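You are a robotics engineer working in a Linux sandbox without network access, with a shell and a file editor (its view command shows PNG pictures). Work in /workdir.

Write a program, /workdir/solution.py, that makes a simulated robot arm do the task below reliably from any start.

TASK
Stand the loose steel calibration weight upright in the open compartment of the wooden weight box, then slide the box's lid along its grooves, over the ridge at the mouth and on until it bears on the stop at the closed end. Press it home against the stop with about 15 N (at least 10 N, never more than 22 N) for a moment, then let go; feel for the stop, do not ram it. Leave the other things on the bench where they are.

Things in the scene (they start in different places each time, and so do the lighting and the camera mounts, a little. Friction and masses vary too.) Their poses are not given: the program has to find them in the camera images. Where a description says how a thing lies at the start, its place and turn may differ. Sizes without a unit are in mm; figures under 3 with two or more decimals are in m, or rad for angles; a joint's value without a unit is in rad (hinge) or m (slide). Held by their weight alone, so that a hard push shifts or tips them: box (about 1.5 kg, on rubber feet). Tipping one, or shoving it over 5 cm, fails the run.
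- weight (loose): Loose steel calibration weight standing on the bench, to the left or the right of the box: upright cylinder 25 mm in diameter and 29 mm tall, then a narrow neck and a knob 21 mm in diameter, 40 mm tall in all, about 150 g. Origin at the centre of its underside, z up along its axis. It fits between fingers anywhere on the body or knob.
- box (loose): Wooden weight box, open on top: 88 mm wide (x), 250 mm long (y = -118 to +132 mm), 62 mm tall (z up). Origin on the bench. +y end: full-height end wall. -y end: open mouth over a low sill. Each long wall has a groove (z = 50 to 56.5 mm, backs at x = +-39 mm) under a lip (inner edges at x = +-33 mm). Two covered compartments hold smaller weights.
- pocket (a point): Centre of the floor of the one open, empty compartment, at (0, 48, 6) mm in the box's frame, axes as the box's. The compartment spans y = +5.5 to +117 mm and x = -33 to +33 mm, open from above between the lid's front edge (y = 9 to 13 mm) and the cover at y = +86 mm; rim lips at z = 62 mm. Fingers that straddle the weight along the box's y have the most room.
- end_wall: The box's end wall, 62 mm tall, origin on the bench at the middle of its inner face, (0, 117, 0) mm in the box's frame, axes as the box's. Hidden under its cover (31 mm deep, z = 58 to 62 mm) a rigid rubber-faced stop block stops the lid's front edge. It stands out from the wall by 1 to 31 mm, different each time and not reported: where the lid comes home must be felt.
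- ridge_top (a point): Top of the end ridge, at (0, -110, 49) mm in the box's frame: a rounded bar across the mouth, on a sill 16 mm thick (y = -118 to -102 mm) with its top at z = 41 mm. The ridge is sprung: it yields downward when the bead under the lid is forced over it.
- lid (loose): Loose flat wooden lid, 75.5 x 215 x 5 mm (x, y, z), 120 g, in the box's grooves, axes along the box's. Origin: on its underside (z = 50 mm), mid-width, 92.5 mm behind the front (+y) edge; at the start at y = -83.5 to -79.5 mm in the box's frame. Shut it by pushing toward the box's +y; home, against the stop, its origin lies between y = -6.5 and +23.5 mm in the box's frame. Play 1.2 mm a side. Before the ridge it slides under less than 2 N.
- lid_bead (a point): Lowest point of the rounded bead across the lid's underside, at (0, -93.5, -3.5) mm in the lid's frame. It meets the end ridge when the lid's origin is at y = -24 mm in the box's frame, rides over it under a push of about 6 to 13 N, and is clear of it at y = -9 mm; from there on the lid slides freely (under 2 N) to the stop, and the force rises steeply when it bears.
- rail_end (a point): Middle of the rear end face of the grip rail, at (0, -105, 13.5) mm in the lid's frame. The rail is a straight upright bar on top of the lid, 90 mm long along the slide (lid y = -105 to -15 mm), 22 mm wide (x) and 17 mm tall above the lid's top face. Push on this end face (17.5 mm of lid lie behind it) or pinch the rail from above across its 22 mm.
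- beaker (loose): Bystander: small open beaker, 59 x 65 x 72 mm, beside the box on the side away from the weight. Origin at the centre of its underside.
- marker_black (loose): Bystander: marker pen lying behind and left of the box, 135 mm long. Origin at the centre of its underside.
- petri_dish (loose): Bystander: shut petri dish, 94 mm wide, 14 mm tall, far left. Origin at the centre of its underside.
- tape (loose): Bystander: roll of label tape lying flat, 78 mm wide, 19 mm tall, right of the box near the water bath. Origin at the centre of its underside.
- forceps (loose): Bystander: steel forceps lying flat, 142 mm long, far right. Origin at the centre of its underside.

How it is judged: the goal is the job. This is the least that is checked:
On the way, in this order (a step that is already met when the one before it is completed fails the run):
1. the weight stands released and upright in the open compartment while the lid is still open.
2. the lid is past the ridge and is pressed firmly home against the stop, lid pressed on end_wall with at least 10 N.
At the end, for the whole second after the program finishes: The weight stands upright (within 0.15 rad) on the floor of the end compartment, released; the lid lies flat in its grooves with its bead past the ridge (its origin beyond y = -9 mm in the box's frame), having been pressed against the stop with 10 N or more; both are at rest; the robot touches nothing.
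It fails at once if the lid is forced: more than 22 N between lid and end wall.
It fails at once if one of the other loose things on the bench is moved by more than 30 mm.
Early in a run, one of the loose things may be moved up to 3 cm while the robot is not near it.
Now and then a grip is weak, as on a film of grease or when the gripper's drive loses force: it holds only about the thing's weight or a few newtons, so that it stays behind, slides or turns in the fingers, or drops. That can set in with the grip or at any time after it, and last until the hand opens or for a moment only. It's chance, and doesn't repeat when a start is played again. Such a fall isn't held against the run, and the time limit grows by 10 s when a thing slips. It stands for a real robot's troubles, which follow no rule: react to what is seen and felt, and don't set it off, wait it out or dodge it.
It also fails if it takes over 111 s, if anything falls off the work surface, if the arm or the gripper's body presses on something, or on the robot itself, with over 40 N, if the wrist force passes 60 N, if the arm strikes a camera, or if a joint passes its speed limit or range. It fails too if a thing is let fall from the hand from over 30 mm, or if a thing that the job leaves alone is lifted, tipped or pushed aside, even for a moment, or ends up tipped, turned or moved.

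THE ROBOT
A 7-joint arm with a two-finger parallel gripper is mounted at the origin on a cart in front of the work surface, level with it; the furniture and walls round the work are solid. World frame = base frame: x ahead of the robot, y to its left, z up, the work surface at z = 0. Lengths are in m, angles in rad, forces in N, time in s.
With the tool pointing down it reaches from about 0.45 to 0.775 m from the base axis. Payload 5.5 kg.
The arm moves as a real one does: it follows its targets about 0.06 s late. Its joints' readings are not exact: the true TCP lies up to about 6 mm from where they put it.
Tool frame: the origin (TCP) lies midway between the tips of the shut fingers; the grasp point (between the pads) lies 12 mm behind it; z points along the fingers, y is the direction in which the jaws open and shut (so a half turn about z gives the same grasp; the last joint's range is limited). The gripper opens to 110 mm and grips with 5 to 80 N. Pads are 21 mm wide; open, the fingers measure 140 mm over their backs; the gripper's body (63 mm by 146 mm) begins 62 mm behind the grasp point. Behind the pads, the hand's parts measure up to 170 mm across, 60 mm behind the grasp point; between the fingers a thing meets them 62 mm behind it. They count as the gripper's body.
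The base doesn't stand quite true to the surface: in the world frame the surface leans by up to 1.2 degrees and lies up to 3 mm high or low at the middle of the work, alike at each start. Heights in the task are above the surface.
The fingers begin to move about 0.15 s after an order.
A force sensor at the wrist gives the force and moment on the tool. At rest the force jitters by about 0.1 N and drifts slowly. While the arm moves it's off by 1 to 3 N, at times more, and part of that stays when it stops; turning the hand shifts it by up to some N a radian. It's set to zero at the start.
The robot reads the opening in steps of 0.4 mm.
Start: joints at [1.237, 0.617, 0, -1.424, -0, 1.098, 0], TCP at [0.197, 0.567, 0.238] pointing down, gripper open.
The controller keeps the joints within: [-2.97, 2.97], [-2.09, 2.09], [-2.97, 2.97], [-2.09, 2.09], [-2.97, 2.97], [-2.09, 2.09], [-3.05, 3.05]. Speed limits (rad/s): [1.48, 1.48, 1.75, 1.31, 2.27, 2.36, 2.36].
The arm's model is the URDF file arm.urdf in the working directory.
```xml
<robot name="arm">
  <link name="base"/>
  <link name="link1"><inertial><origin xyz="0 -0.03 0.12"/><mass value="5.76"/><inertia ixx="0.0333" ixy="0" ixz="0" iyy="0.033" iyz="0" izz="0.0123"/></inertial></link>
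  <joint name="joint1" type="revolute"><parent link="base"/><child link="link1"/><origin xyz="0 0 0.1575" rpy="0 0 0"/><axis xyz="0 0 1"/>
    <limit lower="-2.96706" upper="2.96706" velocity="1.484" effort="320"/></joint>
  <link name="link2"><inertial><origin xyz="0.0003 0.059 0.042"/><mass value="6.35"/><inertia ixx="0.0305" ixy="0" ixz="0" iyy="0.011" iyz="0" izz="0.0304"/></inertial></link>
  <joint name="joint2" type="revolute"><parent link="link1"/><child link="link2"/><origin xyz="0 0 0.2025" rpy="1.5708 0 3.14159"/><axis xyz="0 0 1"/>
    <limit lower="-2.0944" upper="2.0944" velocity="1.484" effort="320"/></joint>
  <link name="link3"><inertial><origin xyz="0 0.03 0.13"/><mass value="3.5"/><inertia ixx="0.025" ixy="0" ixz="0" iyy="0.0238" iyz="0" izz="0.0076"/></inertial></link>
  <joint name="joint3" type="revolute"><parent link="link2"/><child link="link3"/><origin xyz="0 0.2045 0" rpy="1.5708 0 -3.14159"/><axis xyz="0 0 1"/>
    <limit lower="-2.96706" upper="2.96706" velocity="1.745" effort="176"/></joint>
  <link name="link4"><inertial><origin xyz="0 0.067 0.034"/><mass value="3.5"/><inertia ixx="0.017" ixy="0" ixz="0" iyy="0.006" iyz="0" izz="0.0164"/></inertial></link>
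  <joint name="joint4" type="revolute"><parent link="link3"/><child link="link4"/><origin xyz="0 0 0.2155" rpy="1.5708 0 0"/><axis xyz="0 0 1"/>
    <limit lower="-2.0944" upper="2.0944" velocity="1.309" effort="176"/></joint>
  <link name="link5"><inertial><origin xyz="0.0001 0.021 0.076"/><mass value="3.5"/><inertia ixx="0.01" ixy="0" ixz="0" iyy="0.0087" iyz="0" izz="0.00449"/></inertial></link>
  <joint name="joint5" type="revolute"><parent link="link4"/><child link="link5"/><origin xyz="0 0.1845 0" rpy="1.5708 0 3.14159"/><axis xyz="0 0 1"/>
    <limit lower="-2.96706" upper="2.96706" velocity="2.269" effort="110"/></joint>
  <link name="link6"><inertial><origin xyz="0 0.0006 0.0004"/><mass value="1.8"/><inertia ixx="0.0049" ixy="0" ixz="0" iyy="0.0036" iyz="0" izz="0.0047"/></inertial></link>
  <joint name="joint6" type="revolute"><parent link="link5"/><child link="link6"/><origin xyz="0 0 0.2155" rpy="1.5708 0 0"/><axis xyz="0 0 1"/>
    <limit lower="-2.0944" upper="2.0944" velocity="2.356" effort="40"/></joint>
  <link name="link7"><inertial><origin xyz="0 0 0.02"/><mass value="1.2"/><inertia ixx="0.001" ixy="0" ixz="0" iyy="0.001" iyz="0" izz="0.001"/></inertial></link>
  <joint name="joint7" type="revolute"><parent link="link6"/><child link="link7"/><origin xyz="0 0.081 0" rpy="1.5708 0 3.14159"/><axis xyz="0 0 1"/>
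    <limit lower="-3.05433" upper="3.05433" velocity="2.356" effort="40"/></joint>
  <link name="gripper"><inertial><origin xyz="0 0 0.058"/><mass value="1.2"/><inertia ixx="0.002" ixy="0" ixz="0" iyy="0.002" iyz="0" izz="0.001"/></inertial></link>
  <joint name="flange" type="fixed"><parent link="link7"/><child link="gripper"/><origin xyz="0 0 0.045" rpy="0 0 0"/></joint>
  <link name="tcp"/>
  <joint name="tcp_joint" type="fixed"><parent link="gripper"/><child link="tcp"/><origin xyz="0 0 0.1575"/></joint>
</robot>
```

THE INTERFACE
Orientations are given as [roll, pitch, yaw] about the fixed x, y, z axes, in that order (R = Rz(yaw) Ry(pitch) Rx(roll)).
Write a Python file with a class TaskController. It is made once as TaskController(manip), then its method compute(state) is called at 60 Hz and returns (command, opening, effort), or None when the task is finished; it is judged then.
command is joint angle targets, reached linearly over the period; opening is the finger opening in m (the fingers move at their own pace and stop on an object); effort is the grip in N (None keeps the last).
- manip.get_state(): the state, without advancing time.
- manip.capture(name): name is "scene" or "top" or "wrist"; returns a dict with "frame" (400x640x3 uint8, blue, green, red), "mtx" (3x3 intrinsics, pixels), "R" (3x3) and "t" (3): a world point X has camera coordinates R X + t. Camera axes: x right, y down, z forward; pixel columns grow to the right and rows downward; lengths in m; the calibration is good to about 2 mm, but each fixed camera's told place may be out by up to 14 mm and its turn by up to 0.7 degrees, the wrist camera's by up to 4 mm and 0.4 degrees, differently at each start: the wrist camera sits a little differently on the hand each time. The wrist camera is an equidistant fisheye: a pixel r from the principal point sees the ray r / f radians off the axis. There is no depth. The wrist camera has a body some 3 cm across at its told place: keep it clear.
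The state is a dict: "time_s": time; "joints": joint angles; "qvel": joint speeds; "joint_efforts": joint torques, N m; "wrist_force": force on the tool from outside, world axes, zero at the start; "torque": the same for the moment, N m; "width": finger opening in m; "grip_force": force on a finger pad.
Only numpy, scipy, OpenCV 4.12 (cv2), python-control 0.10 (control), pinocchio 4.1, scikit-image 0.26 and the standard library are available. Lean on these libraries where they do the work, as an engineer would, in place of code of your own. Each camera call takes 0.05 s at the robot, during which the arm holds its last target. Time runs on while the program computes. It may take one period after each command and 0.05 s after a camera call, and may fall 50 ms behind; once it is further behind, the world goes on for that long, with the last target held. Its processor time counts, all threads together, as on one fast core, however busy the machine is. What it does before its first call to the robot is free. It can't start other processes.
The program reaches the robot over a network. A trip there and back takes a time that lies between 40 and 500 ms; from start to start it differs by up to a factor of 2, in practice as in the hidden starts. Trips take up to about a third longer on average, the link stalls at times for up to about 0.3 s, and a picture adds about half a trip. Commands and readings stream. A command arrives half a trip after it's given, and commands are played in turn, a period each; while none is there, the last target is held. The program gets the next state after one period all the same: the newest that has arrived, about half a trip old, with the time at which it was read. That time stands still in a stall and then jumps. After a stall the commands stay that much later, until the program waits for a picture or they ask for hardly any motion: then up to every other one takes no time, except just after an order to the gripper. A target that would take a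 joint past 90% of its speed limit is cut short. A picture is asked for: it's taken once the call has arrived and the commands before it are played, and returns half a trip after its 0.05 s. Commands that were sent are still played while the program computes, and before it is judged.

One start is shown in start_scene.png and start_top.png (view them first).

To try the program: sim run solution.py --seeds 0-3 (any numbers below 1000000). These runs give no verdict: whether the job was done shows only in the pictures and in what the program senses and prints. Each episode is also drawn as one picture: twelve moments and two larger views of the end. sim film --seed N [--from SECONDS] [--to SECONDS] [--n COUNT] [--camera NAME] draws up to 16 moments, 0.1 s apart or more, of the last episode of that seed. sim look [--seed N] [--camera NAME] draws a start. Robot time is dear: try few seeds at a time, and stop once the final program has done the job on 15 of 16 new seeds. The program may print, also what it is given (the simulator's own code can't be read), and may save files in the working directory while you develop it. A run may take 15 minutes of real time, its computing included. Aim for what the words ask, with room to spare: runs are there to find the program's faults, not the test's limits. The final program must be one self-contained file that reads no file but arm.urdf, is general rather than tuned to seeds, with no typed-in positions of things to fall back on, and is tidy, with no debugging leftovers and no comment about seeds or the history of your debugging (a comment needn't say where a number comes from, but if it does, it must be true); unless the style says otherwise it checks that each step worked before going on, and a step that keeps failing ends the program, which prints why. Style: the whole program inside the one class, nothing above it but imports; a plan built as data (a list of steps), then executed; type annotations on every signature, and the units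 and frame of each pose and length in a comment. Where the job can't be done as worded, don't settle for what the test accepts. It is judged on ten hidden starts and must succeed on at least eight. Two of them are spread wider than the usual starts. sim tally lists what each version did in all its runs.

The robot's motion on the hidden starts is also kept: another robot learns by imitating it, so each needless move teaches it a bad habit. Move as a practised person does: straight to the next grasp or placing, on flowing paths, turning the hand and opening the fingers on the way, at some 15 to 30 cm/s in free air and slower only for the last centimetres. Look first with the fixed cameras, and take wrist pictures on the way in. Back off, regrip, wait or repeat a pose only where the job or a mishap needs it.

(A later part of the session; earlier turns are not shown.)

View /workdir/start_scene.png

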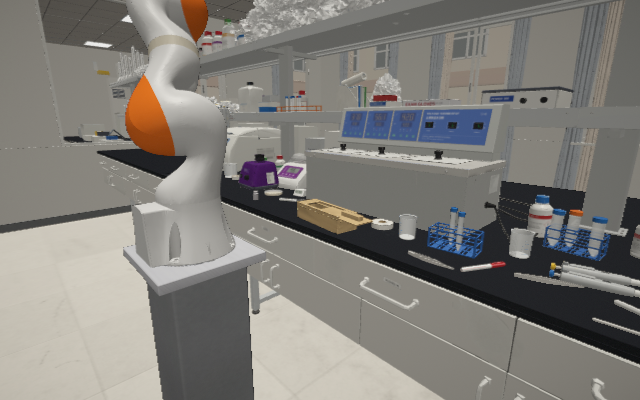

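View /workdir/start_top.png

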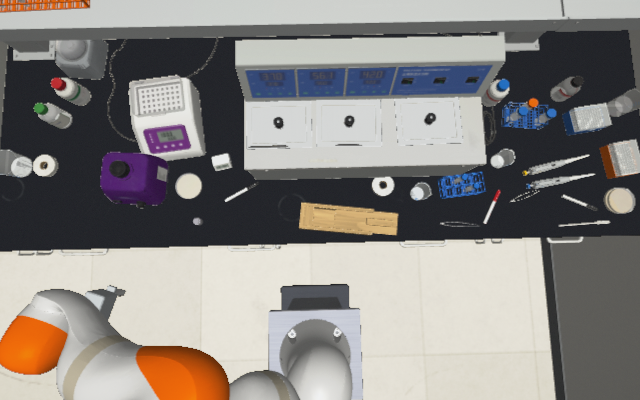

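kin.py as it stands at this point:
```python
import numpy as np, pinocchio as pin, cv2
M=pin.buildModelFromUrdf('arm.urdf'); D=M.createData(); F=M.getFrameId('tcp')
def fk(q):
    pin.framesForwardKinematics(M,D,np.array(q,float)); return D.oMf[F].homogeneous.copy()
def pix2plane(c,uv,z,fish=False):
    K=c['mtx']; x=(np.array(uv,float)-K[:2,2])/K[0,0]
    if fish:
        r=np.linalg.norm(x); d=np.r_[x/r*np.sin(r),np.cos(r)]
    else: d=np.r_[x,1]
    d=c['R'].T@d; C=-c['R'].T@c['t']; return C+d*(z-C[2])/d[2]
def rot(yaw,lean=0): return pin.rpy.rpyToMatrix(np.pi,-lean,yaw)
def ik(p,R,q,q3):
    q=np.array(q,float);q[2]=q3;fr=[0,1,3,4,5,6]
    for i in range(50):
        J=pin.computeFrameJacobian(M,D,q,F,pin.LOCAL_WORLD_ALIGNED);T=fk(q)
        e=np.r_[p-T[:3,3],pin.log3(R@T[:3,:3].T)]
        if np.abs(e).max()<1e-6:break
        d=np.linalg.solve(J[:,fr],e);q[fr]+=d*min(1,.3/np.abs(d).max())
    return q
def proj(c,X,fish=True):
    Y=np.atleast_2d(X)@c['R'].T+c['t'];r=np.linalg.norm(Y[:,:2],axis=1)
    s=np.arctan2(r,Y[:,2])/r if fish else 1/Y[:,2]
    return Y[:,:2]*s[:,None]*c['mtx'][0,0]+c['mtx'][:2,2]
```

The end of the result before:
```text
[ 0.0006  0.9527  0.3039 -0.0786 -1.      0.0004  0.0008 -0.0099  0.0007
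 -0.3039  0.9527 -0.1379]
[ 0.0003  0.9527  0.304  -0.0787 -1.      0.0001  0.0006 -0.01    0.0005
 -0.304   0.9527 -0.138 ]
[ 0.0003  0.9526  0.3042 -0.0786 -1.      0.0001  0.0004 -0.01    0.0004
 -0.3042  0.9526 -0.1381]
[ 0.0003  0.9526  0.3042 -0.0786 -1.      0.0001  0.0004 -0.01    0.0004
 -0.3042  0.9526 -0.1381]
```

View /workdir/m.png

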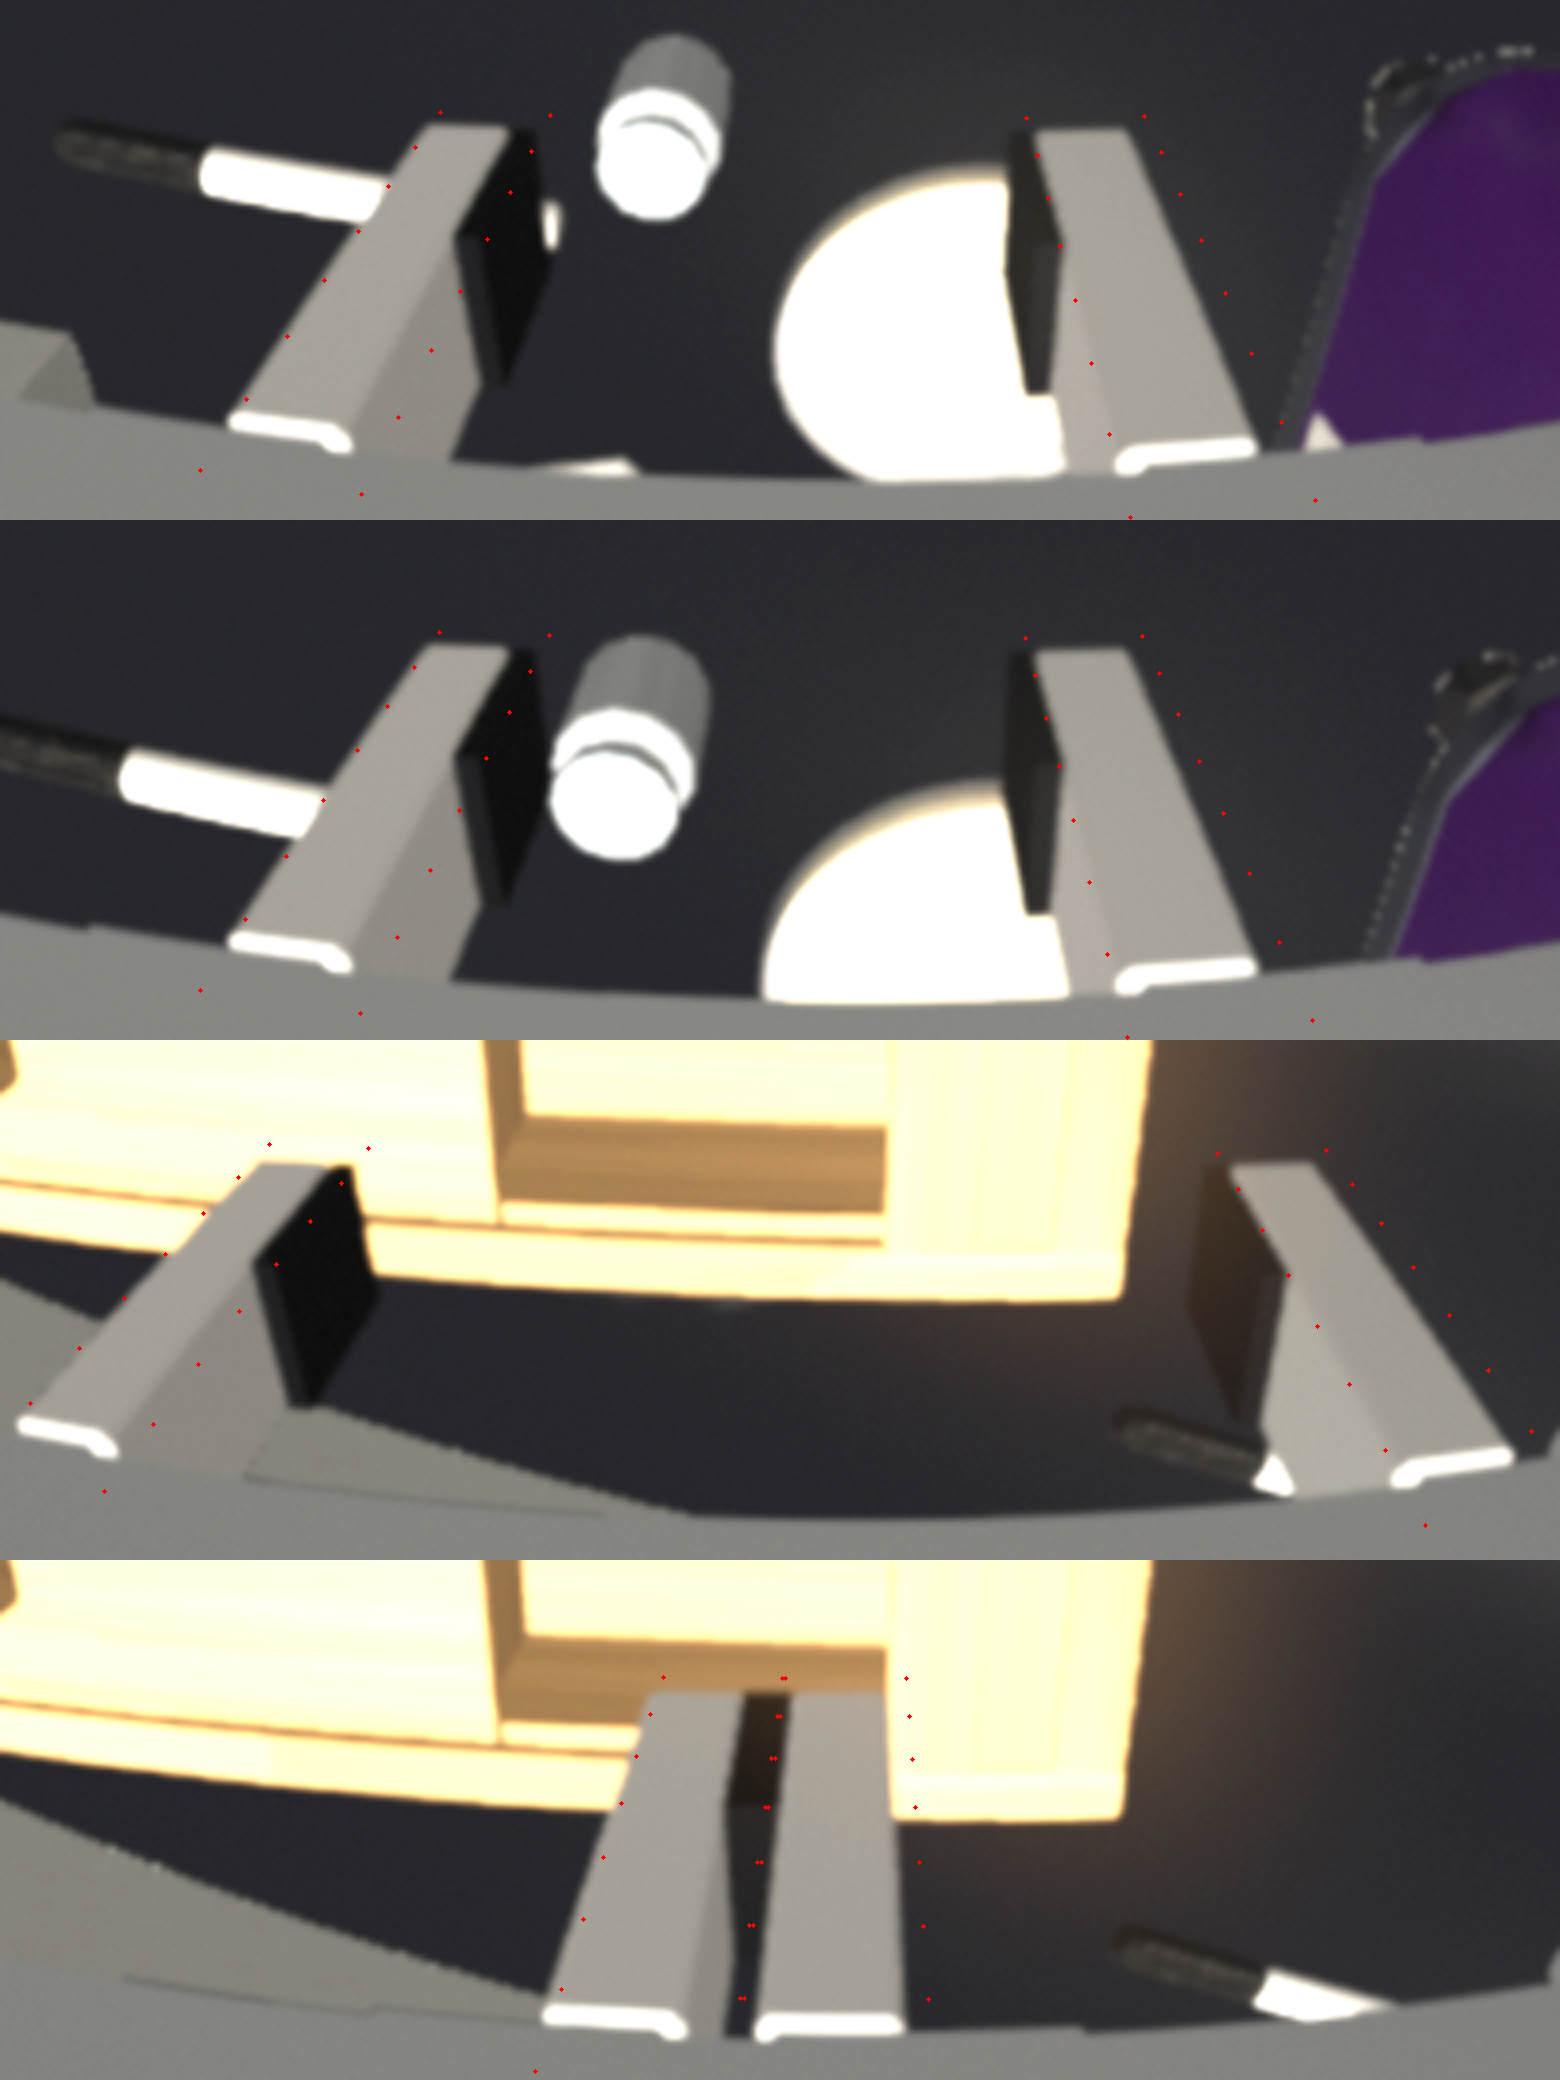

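```bash
cd /workdir; mkdir -p src; cat > src/c_vision.py <<'E'
    # ------------------------------------------------------------------ camera geometry

    @staticmethod
    def _project(shot: dict, points: np.ndarray) -> np.ndarray:
        """Pixels (..., 2) of world points (..., 3) in m."""
        local = (points - shot["eye"]) @ shot["R"].T
        radius = np.hypot(local[..., 0], local[..., 1]) + 1e-12
        scale = np.arctan2(radius, local[..., 2]) / radius if shot["fisheye"] else 1 / local[..., 2]
        return local[..., :2] * scale[..., None] * shot["mtx"][0, 0] + shot["mtx"][:2, 2]

    @staticmethod
    def _rays(shot: dict, pixels: np.ndarray) -> np.ndarray:
        """Unit rays (n, 3) in world axes through pixels (n, 2)."""
        flat = (pixels - shot["mtx"][:2, 2]) / shot["mtx"][0, 0]
        radius = np.linalg.norm(flat, axis=1) + 1e-12
        angle = radius if shot["fisheye"] else np.arctan(radius)
        return np.c_[flat * (np.sin(angle) / radius)[:, None], np.cos(angle)] @ shot["R"]

    def _sample(self, shot: dict, image: np.ndarray, points: np.ndarray) -> np.ndarray:
        """Values of an image of the shot at world points (m, n, 3) in m."""
        pixels = self._project(shot, points).astype(np.float32)
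        return cv2.remap(image, pixels, None, cv2.INTER_LINEAR, borderMode=cv2.BORDER_REPLICATE)

    @staticmethod
    def _silhouette(shot: dict, solid: np.ndarray) -> tuple[np.ndarray, np.ndarray]:
        """Corners (m, world) of a convex solid's outline, and the outward unit normal of each side."""
        towards = solid - shot["eye"]
        hull = cv2.convexHull((towards[:, :2] / -towards[:, 2:] * 1e3).astype(np.float32), returnPoints=False)[:, 0]
        normals = np.cross(towards[hull], np.roll(towards[hull], -1, axis=0))
        normals *= -np.sign(normals @ towards.mean(axis=0))[:, None]
        return solid[hull], normals / np.linalg.norm(normals, axis=1, keepdims=True)

    def _calibrate_wrist(self, shot: dict) -> np.ndarray:
        """Error of the wrist camera's told place (m, tool frame), from where the fingers appear."""
        tool = self._tool(self.q)
        pad, back = (self.state["width"] / 2 + depth for depth in (self.PAD_THICKNESS, self.FINGER_THICKNESS))
        face = -self.FINGER_WIDTH / 2
        sides = [((back, -0.002), (back, -0.045), (1, 0)), ((pad, -0.002), (pad, -0.020), (1, 0)),
                 ((pad + 0.002, 0), (back - 0.002, 0), (0, 2))]  # start, end, normal as (y, z), m, tool frame
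        points, normals = [], []
        for side, (start, end, normal) in itertools.product((-1, 1), sides):
            points += [(face, side * y, z) for y, z in np.linspace(start, end, 10)]
            normals += [(0, *normal)] * 10
        points, normals = np.array(points) @ tool[:3, :3].T + tool[:3, 3], np.array(normals) @ tool[:3, :3].T
        frame = shot["frame"].astype(np.float32)

        def contrast(shifts: np.ndarray, reach: float) -> np.ndarray:
            moved = points - (shifts @ tool[:3, :3].T)[:, None]
            step = self._sample(shot, frame, moved + reach * normals) - self._sample(shot, frame, moved - reach * normals)
            return np.sqrt(np.linalg.norm(step, axis=2)).mean(axis=1) - 3e3 * (shifts ** 2).sum(axis=1)

        shifts = np.array(list(itertools.product(np.linspace(-0.005, 0.005, 11), repeat=3)))
        return self._climb(lambda shift: contrast(shift[None], 0.0005)[0], shifts[contrast(shifts, 0.0008).argmax()])

    @staticmethod
    def _climb(score: Callable[[np.ndarray], float], start: np.ndarray) -> np.ndarray:
        """The nearest maximum of a score over a few lengths in m."""
        simplex = np.vstack([start, start + 0.001 * np.eye(len(start))])
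        options = {"initial_simplex": simplex, "xatol": 5e-5, "fatol": np.inf, "maxfev": 200}
        return optimize.minimize(lambda x: -score(x), start, method="Nelder-Mead", options=options).x

    # ------------------------------------------------------------------ finding the box

    @staticmethod
    def _wood(frame: np.ndarray) -> np.ndarray:
        """Mask of the wood-coloured pixels."""
        return cv2.inRange(cv2.cvtColor(frame, cv2.COLOR_BGR2HSV), (7, 70, 60), (32, 200, 255)) > 0

    @staticmethod
    def _largest(mask: np.ndarray) -> np.ndarray:
        """The largest connected part of a mask."""
        labels = measure.label(mask)
        return mask & (labels == np.bincount(labels[mask], minlength=1).argmax())

    def _box_solids(self, box: np.ndarray, lid_y: float) -> list[np.ndarray]:
        """Corners (m, world) of the case and the lid, for a box pose (4x4) and a lid origin (m, box y)."""
        return [(np.array(list(itertools.product(*extent))) + (0, shift, 0)) @ box[:3, :3].T + box[:3, 3]
                for extent, shift in ((self.CASE, 0.0), (self.LID, lid_y))]

    def _fit_box(self, shot: dict) -> bool:
        """Refine self.box and self.lid_y so that their outline lies on the wood's; False if it doesn't fit."""
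        frame = shot["frame"].astype(np.float32)
        wood = self._largest(self._wood(shot["frame"]))
        warmth, kernel = frame[..., 2] - frame[..., 0], np.ones((5, 5), np.uint8)
        midway = (cv2.dilate(warmth, kernel) + cv2.erode(warmth, kernel)) / 2
        rim = cv2.morphologyEx(ndimage.binary_fill_holes(wood).astype(np.uint8), cv2.MORPH_GRADIENT, kernel) > 0
        contours = [line for line in measure.find_contours(warmth - midway, 0, mask=rim) if len(line) > 12]
        if not contours:
            return False
        pixels = np.vstack(contours)[:, ::-1]
        rays = self._rays(shot, pixels[::1 + len(pixels) // 400])
        spread = np.array([0.03, 0.03, 0.01, 0.012, 0.012, 0.2, 0.03])  # x y z (m) roll pitch yaw (rad) lid (m)
        if not shot["fisheye"]:
            spread[2:5], spread[6] = 1e-4, 1e-3  # too far off to tell height and slope
        yaw = pin.rpy.matrixToRpy(self.box[:3, :3])[2]
        guess = np.r_[self.box[:3, 3], 0, 0, yaw, self.lid_y]

        def unpack(change: np.ndarray) -> tuple[np.ndarray, float]:
            x = guess + change * spread
            return pin.SE3(pin.rpy.rpyToMatrix(x[3:6]), x[:3]).homogeneous, x[6]

        def misfit(change: np.ndarray) -> np.ndarray:
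            outside = [(rays @ self._silhouette(shot, solid)[1].T).max(axis=1)
                       for solid in self._box_solids(*unpack(change))]
            return np.r_[np.min(outside, axis=0) * shot["mtx"][0, 0], change * 0.7]

        change = np.zeros(7)
        for loss, scale in (("soft_l1", 3.0), ("cauchy", 2.0), ("cauchy", 0.7)):
            fit = optimize.least_squares(misfit, change, loss=loss, f_scale=scale, max_nfev=12, ftol=1e-3)
            change = fit.x
        if np.mean(np.abs(fit.fun) < 1.5) < 0.6:
            return False
        self.box, self.lid_y = unpack(change)
        return True

    # ------------------------------------------------------------------ the bench from above

    def _map_bench(self, shot: dict) -> list[np.ndarray] | None:
        """Find the box and map the obstacles; returns likely places of the weight (m, world), best first."""
        def plan_view(height: float) -> np.ndarray:
            return self._sample(shot, shot["frame"], np.dstack([self.cells, np.full(self.cells.shape[:2], height)]))

        wood = self._largest(self._wood(plan_view(self.LID[2][1])))
        if wood.sum() * self.CELL ** 2 < 0.015:
            return None
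        spots = self.cells[wood]
        along = np.linalg.eigh(np.cov(spots.T))[1][:, 1]
        along *= np.sign(along[1])
        origin = spots.mean(axis=0) - along * (self.CASE[1][1] + self.LID_OPEN + self.LID[1][0]) / 2
        self.box = pin.SE3(pin.rpy.rpyToMatrix(0, 0, np.arctan2(-along[0], along[1])), np.r_[origin, 0]).homogeneous
        if not self._fit_box(shot):
            return None

        view = plan_view(0.025)
        is_box = ndimage.binary_dilation(self._largest(self._wood(view)), iterations=2)
        light = view.max(axis=2).astype(np.float32)
        bench = cv2.morphologyEx(light, cv2.MORPH_OPEN, np.ones((41, 41), np.uint8))
        steel = np.where(is_box, 0, np.maximum(self._steel(view) - bench, 0))

        def circle(radius: float, count: int) -> list[np.ndarray]:
            angles = np.arange(count) * 2 * np.pi / count
            steps = np.rint(np.c_[np.cos(angles), np.sin(angles)] * radius / self.CELL).astype(int)
            return [np.roll(steel, step, axis=(0, 1)) for step in steps]

        inside = np.sort(circle(0.008, 8) + [steel], axis=0)[1]
        around = np.sort(circle(0.022, 20), axis=0)[-3]
        score = cv2.blur((inside - around) / (inside + around + 30), (3, 3))
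        peaks = feature.peak_local_max(score, min_distance=8, threshold_abs=0.2, num_peaks=3, exclude_border=10)

        view = plan_view(0.0)
        light, colour = view.max(axis=2), np.ptp(view, axis=2)
        self.clutter = ((light > bench + 35) | (colour > 30)) & ~is_box
        floor = np.median(light[~self.clutter])
        bulky = ((light > floor + 25) & (light > bench - 1) | (colour > 25)) & ~is_box
        self.apparatus = self._apparatus(view, is_box)
        return [np.r_[self.cells[row, column], 0] for row, column in peaks]

    def _apparatus(self, view, is_box):
        return None

    # ------------------------------------------------------------------ finding the weight

    @staticmethod
    def _steel(frame: np.ndarray) -> np.ndarray:
        """An image that is bright where the picture is both light and colourless."""
        blue, green, red = cv2.split(frame.astype(np.float32))
        low, high = np.minimum(np.minimum(blue, green), red), np.maximum(np.maximum(blue, green), red)
        return np.maximum(2 * low - high, 0)

    def _weight_outline(self, shot: dict, centre: np.ndarray, axis: np.ndarray) -> tuple[np.ndarray, np.ndarray]:
        """Points round the weight's outline (m, world axes, from its centre) and their outward normals."""
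        across = linalg.null_space(axis[None]).T
        angles = np.linspace(0, 2 * np.pi, 24, endpoint=False)
        ring = np.c_[np.cos(angles), np.sin(angles)] @ across
        solid = np.vstack([ring * radius + axis * (height - self.WEIGHT_HEIGHT / 2) for radius, height in self.WEIGHT])
        corners, normals = self._silhouette(shot, centre + solid)
        sides = np.roll(corners, -1, axis=0) - corners
        seen = np.r_[0, np.cumsum(np.linalg.norm(np.cross(sides, corners - shot["eye"]), axis=1))]
        place = np.interp(np.linspace(0, seen[-1], 40, endpoint=False), seen, np.arange(len(seen)))
        side = place.astype(int)
        return corners[side] + sides[side] * (place - side)[:, None] - centre, normals[side]

    def _weight_match(self, shot: dict, centres: np.ndarray, outline: tuple, reach: float) -> np.ndarray:
        """How well (0 to 1) the picture shows that outline at each centre (m, world), to within reach (m)."""
        points, normals = centres[:, None] + outline[0], outline[1]
        step = (self._sample(shot, shot["steel"], points - reach * normals)
                - self._sample(shot, shot["steel"], points + reach * normals))
        return (np.maximum(step, -0.3 * step) / (np.abs(step) + 15)).mean(axis=1)

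    def _find_weight(self, shot: dict, near: np.ndarray, radius: float, axis: np.ndarray) -> tuple[float, np.ndarray]:
        """Match (0 to 1) and centre (m, world) of a weight with that axis within radius (m) of a point."""
        span = np.arange(-radius, radius, 0.002)
        centres = near + np.stack(np.meshgrid(span, span, [0.0]), axis=-1).reshape(-1, 3)
        best = centres[self._weight_match(shot, centres, self._weight_outline(shot, near, axis), 0.002).argmax()]
        outline = self._weight_outline(shot, best, axis)
        sight = (best - shot["eye"]) / np.linalg.norm(best - shot["eye"])
        basis = np.array([(1, 0, 0), (0, 1, 0), 5 * sight])
        best = best + self._climb(
            lambda x: self._weight_match(shot, (best + x @ basis)[None], outline, 0.0006)[0] - 500 * x[2] ** 2,
            np.zeros(3)) @ basis
        return self._weight_match(shot, best[None], outline, 0.0012)[0], best
E
cat > tv.py <<'E'
import itertools,time,pickle,glob
from typing import Callable
from scipy import optimize,ndimage,linalg
from skimage import measure,feature
from kin import *
np.set_printoptions(precision=4,suppress=True,linewidth=160)
exec('''class V:
    PAD_THICKNESS=.003;FINGER_THICKNESS=.015;FINGER_WIDTH=.021;CELL=.0025;LID_OPEN=-.0815
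    CASE=((-.044,.044),(-.118,.132),(0,.062));LID=((-.03775,.03775),(-.1225,.0925),(.05,.055))
    WEIGHT=((.0125,0),(.0125,.029),(.0105,.04));WEIGHT_HEIGHT=.04
    cells=np.stack(np.meshgrid(np.arange(.32,.68,.0025),np.arange(-.62,.62,.0025),indexing='ij'),-1)
    def _tool(s,q):return fk(q)
'''+open('src/c_vision.py').read())
def mk(c,fish=True):
    c=dict(c);c['eye']=-c['R'].T@c['t'];c['fisheye']=fish;c['steel']=V._steel(c['frame']);return c
if __name__=='__main__':
  p,l=pickle.load(open('d/p1.pkl','rb'));v=V();v.lid_y=-.0815
  t=time.time();W=v._map_bench(mk(p[0],False));print(W,v.box[:3,3],pin.rpy.matrixToRpy(v.box[:3,:3]),time.time()-t);B=v.box.copy()
  ims=[]
  for i,c in enumerate(p[1:]):
    c=mk(c);v.q=c['q'];v.state=c['st'];t=time.time();sh=v._calibrate_wrist(c);print(i,'cal',sh*1e3,round(time.time()-t,3))
    if i==0:s0=sh
    c['eye']=c['eye']+fk(c['q'])[:3,:3]@s0;t=time.time()
    if i<3: print('   w',v._find_weight(c,W[0]+[0,0,.02],.06,np.array([0,0,1.])),time.time()-t)
    else:
        v.box=B.copy();v.lid_y=-.0815;ok=v._fit_box(c);print('   b',ok,v.box[:3,3],pin.rpy.matrixToRpy(v.box[:3,:3]),v.lid_y,time.time()-t)
        if i in(3,8):
            im=cv2.resize(c['frame'][100:340],None,fx=3,fy=3,interpolation=cv2.INTER_CUBIC)
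            ex=[((-.033,.033),(v.lid_y+.0925,.086),(.062,.062)),((-.011,.011),(v.lid_y-.105,v.lid_y-.015),(.055,.072))]
            for S in v._box_solids(v.box,v.lid_y)+[np.array(list(itertools.product(*e)))@v.box[:3,:3].T+v.box[:3,3] for e in ex]:
                for a,b in itertools.combinations(range(8),2):
                    if a^b in(1,2,4):
                        for u in v._project(c,np.linspace(S[a],S[b],25)):cv2.circle(im,tuple(((u-[0,100]+.5)*3-.5).round().astype(int)),1,(255,0,0),-1)
            ims.append(im)
  cv2.imwrite('m.png',np.vstack(ims))
E
python tv.py
```

View /workdir/m.png

```text
[array([0.505 , 0.3875, 0.    ]), array([ 0.5475, -0.54  ,  0.    ])] [ 0.4722  0.0385 -0.    ] [-0.     -0.      0.2655] 0.09855341911315918
0 cal [-1.8383 -2.1177 -0.0057] 0.014
   w (np.float32(0.80970305), array([0.5403, 0.3582, 0.011 ])) 0.02324533462524414
1 cal [-1.8352 -1.8496  0.2175] 0.013
   w (np.float32(0.8095578), array([0.5401, 0.3583, 0.0115])) 0.020804643630981445
2 cal [-1.7307 -1.9303  0.16  ] 0.012
   w (np.float32(0.81959915), array([0.5403, 0.3584, 0.0111])) 0.0203249454498291
3 cal [-1.797  -2.0758  1.208 ] 0.012
   b False [ 0.4722  0.0385 -0.    ] [-0.     -0.      0.2655] -0.0815 0.04223895072937012
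4 cal [-1.8612 -1.6957  0.6283] 0.012
   b False [ 0.4722  0.0385 -0.    ] [-0.     -0.      0.2655] -0.0815 0.03783726692199707
5 cal [-2.4738 -2.0253 -0.4194] 0.013
   b False [ 0.4722  0.0385 -0.    ] [-0.     -0.      0.2655] -0.0815 0.04090523719787598
6 cal [-2.307  -2.0335 -0.2181] 0.012
   b False [ 0.4722  0.0385 -0.    ] [-0.     -0.      0.2655] -0.0815 0.04047656059265137
7 cal [-2.5427 -2.0895 -0.9137] 0.011
   b True [0.4759 0.0269 0.0001] [-0.0127 -0.0079  0.2722] -0.08907890806940885 0.046224355697631836
8 cal [-3.079  -2.2155 -2.1085] 0.011
   b False [ 0.4722  0.0385 -0.    ] [-0.     -0.      0.2655] -0.0815 0.04912710189819336
```

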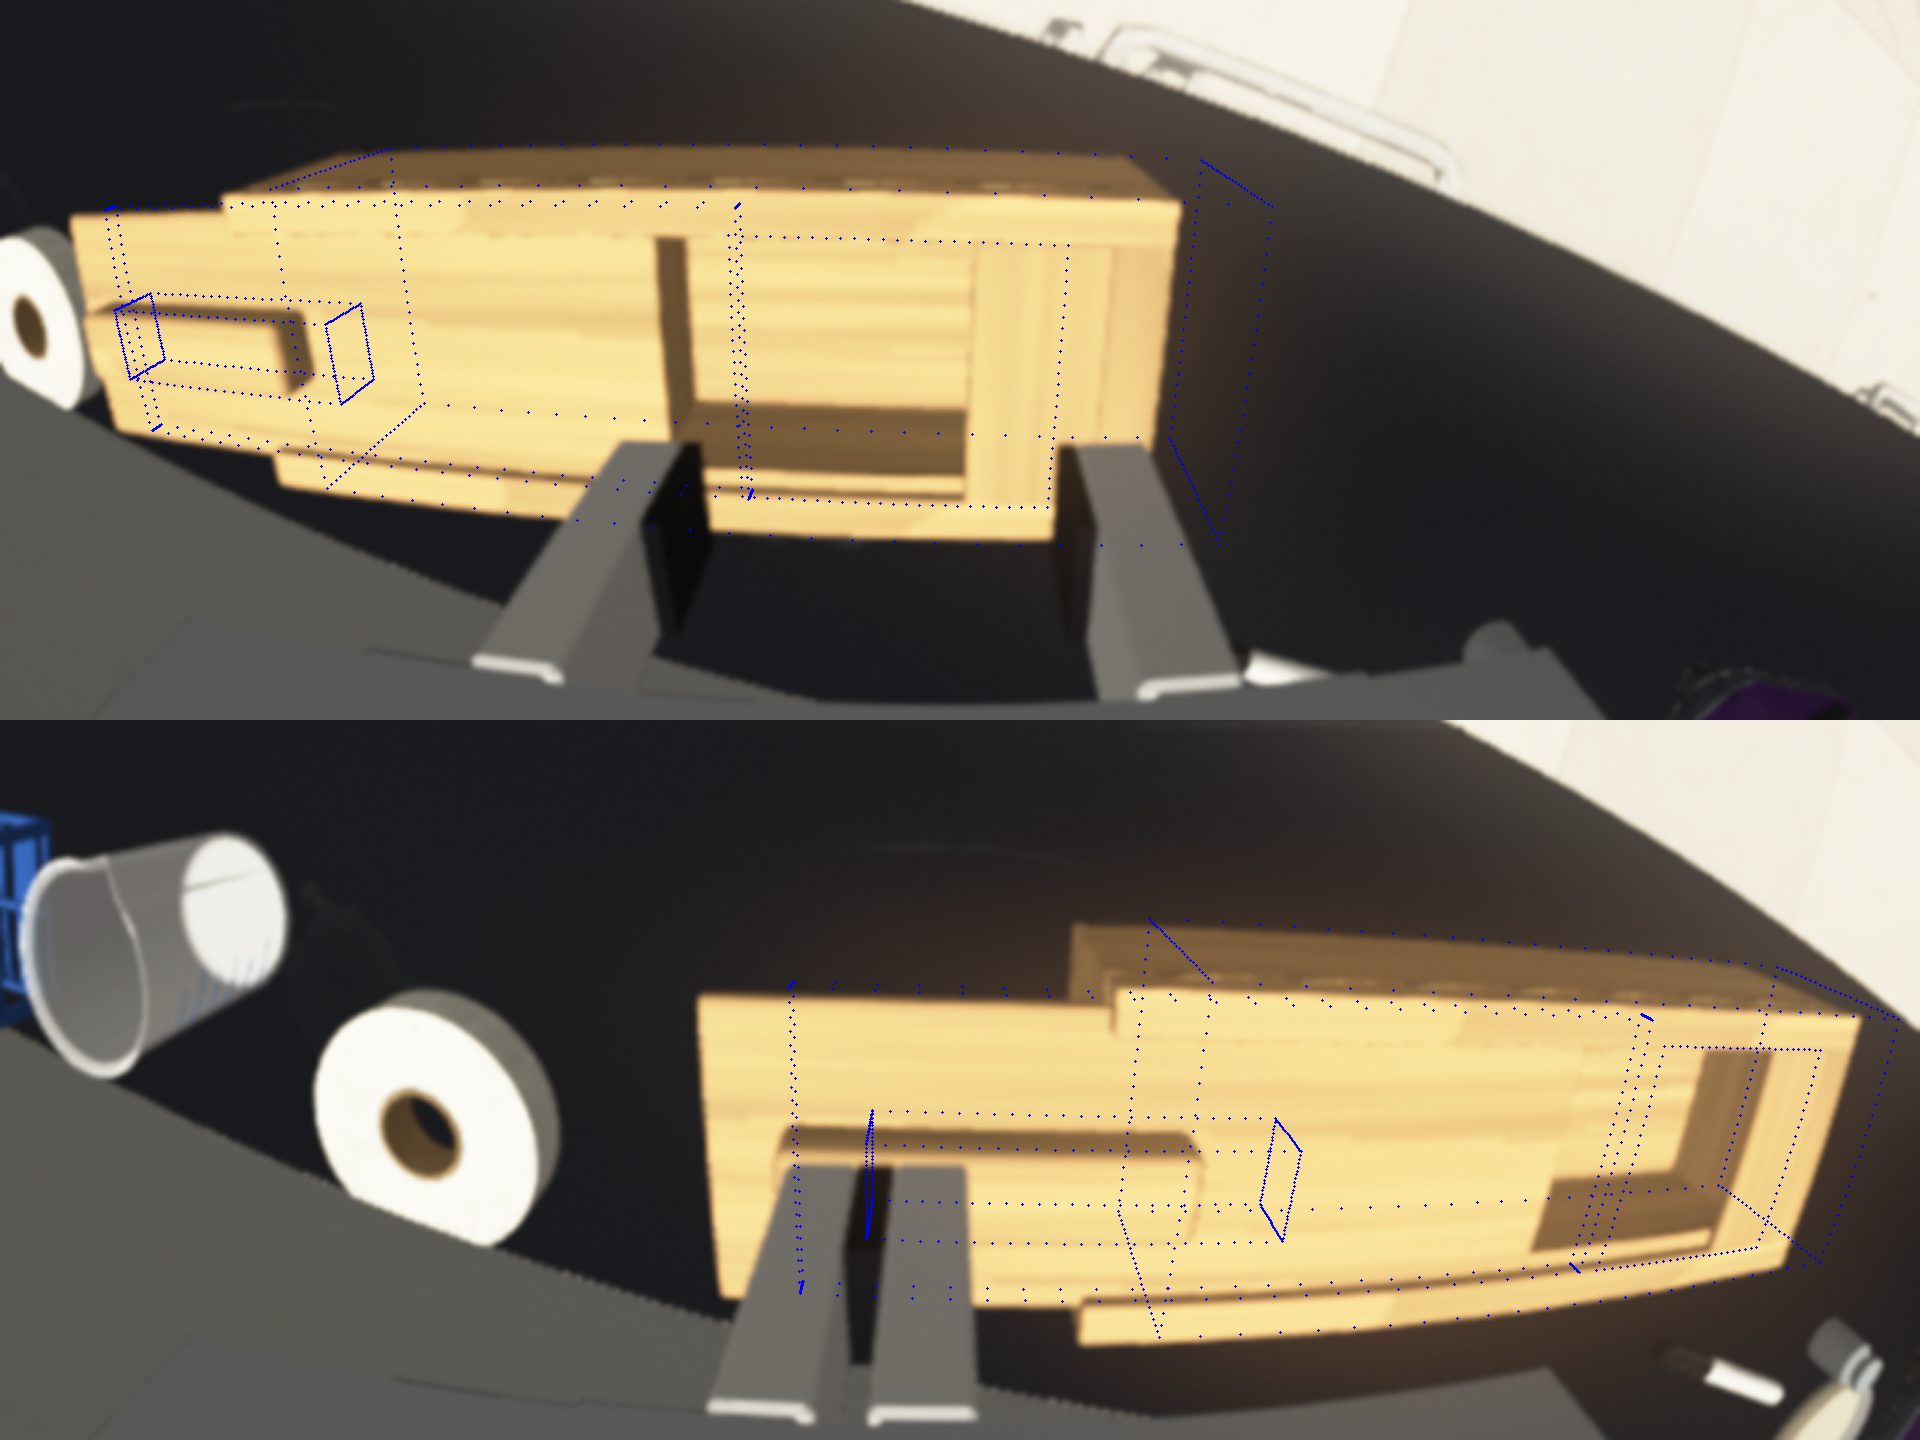

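```bash
cd /workdir; python - <<'E'
s=open('src/c_vision.py').read()
s=s.replace('''        rays = self._rays(shot, pixels[::1 + len(pixels) // 400])
''','''        rays = self._rays(shot, pixels[::1 + len(pixels) // 400])
        if shot["fisheye"]:
            rays = rays[self._outside(shot, rays, [self._hand_solid()]) > 3]
''')
s=s.replace('''            outside = [(rays @ self._silhouette(shot, solid)[1].T).max(axis=1)
                       for solid in self._box_solids(*unpack(change))]
            return np.r_[np.min(outside, axis=0) * shot["mtx"][0, 0], change * 0.7]
''','''            return np.r_[self._outside(shot, rays, self._box_solids(*unpack(change))), change * 0.7]
''')
s=s.replace('''    def _calibrate_wrist(''','''    def _outside(self, shot: dict, rays: np.ndarray, solids: list[np.ndarray]) -> np.ndarray:
        """How far (pixels) each ray passes outside the joint outline of convex solids; negative inside."""
        sines = [(rays @ self._silhouette(shot, solid)[1].T).max(axis=1) for solid in solids]
        return np.min(sines, axis=0) * shot["mtx"][0, 0]

    def _hand_solid(self) -> np.ndarray:
        """Corners (m, world) of a block round the fingers and what they hold."""
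        tool, back = self._tool(self.q), self.state["width"] / 2 + self.FINGER_THICKNESS
        extent = (-0.013, 0.013), (-back, back), (-0.075, 0.012 if self.holding else 0.0)
        return np.array(list(itertools.product(*extent))) @ tool[:3, :3].T + tool[:3, 3]

    def _calibrate_wrist(''')
s=s.replace('''            change = fit.x
''','''            change = fit.x
            self.dbg=(rays,fit);print('     ',loss,fit.nfev,fit.status,(change*spread*1e3).round(1),np.mean(np.abs(fit.fun)<1.5),np.median(np.abs(fit.fun)))
''').replace('''        change = np.zeros(7)
        for loss, scale in (("soft_l1", 3.0), ("cauchy", 2.0), ("cauchy", 0.7)):''','''        change = np.zeros(7)
        for loss, scale in (("soft_l1", 10.0), ("cauchy", 3.0), ("cauchy", 0.7)):''')
open('src/c_vision.py','w').write(s)
s=open('tv.py').read()
s=s.replace("WEIGHT_HEIGHT=.04","WEIGHT_HEIGHT=.04;holding=False").replace("            ims.append(im)","""            for u in v._project(c,c['eye']+v.dbg[0]):cv2.circle(im,tuple(((u-[0,100]+.5)*3-.5).round().astype(int)),1,(0,0,255),-1)
            ims.append(im)""")
open('tv.py','w').write(s)
E
python tv.py
```

View /workdir/m.png

```text
      soft_l1 4 2 [ 2.9 -5.2 -0.   0.  -0.  -6.1  0.4] 1.0 0.21648346901424922
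      cauchy 2 2 [ 2.8 -5.2 -0.   0.  -0.  -6.1  0.4] 1.0 0.21520383181759187
      cauchy 3 2 [ 2.8 -5.2 -0.  -0.  -0.  -6.7  0.4] 1.0 0.20152807741957646
[array([0.505 , 0.3875, 0.    ]), array([ 0.5475, -0.54  ,  0.    ])] [ 0.4722  0.0385 -0.    ] [-0.     -0.      0.2655] 0.07747936248779297
0 cal [-1.8383 -2.1177 -0.0057] 0.011
   w (np.float32(0.80970305), array([0.5403, 0.3582, 0.011 ])) 0.0174868106842041
1 cal [-1.8352 -1.8496  0.2175] 0.011
   w (np.float32(0.8095578), array([0.5401, 0.3583, 0.0115])) 0.017771005630493164
2 cal [-1.7307 -1.9303  0.16  ] 0.01
   w (np.float32(0.81959915), array([0.5403, 0.3584, 0.0111])) 0.0171051025390625
3 cal [-1.797  -2.0758  1.208 ] 0.011
      soft_l1 10 2 [ -1.  -14.   11.3  82.  -68.1  62.1 -17.3] 0.5579710144927537 1.2538534438795494
      cauchy 3 2 [ -1.9 -13.3  12.6  88.  -65.1  62.6 -18.1] 0.5869565217391305 1.210439820610567
      cauchy 7 2 [ -3.  -13.1  13.9  94.4 -59.2  66.1 -17.7] 0.5942028985507246 0.9233152695047393
   b False [ 0.4722  0.0385 -0.    ] [-0.     -0.      0.2655] -0.0815 0.03761005401611328
4 cal [-1.8612 -1.6957  0.6283] 0.011
      soft_l1 8 2 [ -0.6 -13.6   8.   45.  -20.8  47.5 -11.2] 0.5454545454545454 1.2900295098900418
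      cauchy 5 2 [ -1.8 -13.2  13.3  96.  -71.7  64.1 -19.7] 0.6060606060606061 1.0797873353148215
      cauchy 4 2 [ -2.4 -13.5  13.6  93.1 -56.4  62.7 -17.1] 0.5930735930735931 0.9333710087053906
   b False [ 0.4722  0.0385 -0.    ] [-0.     -0.      0.2655] -0.0815 0.031850337982177734
5 cal [-2.4738 -2.0253 -0.4194] 0.011
      soft_l1 9 2 [ -0.4 -14.    7.   35.5 -50.3  53.5  -9.7] 0.5757575757575758 1.3321396260452332
      cauchy 4 2 [ -0.5 -13.4   8.9  53.4 -58.1  52.6 -12.6] 0.6212121212121212 0.970962812111177
      cauchy 10 2 [  4.1 -13.   -0.1 -15.1  -6.7   5.4  -5.9] 0.7045454545454546 0.33483599694607136
   b True [ 0.4764  0.0255 -0.0001] [-0.0151 -0.0067  0.2709] -0.08743122679912974 0.03875112533569336
6 cal [-2.307  -2.0335 -0.2181] 0.011
      soft_l1 10 2 [ -0.8 -12.1   9.8  58.2 -85.5  58.7 -14.2] 0.637065637065637 1.1427711858246519
      cauchy 5 2 [ -1.  -12.2  11.   71.8 -80.2  56.6 -16.5] 0.6795366795366795 0.8752701161935552
      cauchy 5 2 [ -1.7 -12.9  11.4  72.  -60.5  55.9 -14.4] 0.6563706563706564 0.6423209821354652
   b True [0.4706 0.0257 0.0114] [ 0.072  -0.0605  0.3214] -0.09590520666104944 0.03650236129760742
7 cal [-2.5427 -2.0895 -0.9137] 0.012
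      soft_l1 9 2 [  0.  -12.7   8.1  45.5 -47.6  44.9 -12. ] 0.6845637583892618 0.7388652420876684
      cauchy 4 2 [  0.9 -12.4   6.7  35.  -45.8  37.  -11. ] 0.697986577181208 0.57961861679364
      cauchy 9 2 [  3.7 -11.7   0.2 -12.3  -7.5   6.6  -7.6] 0.7483221476510067 0.26368079408948886
   b True [0.4759 0.0268 0.0001] [-0.0123 -0.0075  0.2721] -0.08910494888632277 0.0383603572845459
8 cal [-3.079  -2.2155 -2.1085] 0.01
      soft_l1 12 2 [ -3.  -28.6  25.2 -68.5  59.1 -22.3  13.1] 0.3617886178861789 2.451728612270303
      cauchy 7 2 [  -3.1  -30.4   30.2 -103.     2.9   -6.8   15.4] 0.4878048780487805 1.7032030474274507
      cauchy 10 2 [  -3.5  -29.4   30.6 -101.5    3.    -3.1   14.5] 0.4959349593495935 1.5595629690865294
   b False [ 0.4722  0.0385 -0.    ] [-0.     -0.      0.2655] -0.0815 0.045644521713256836
```

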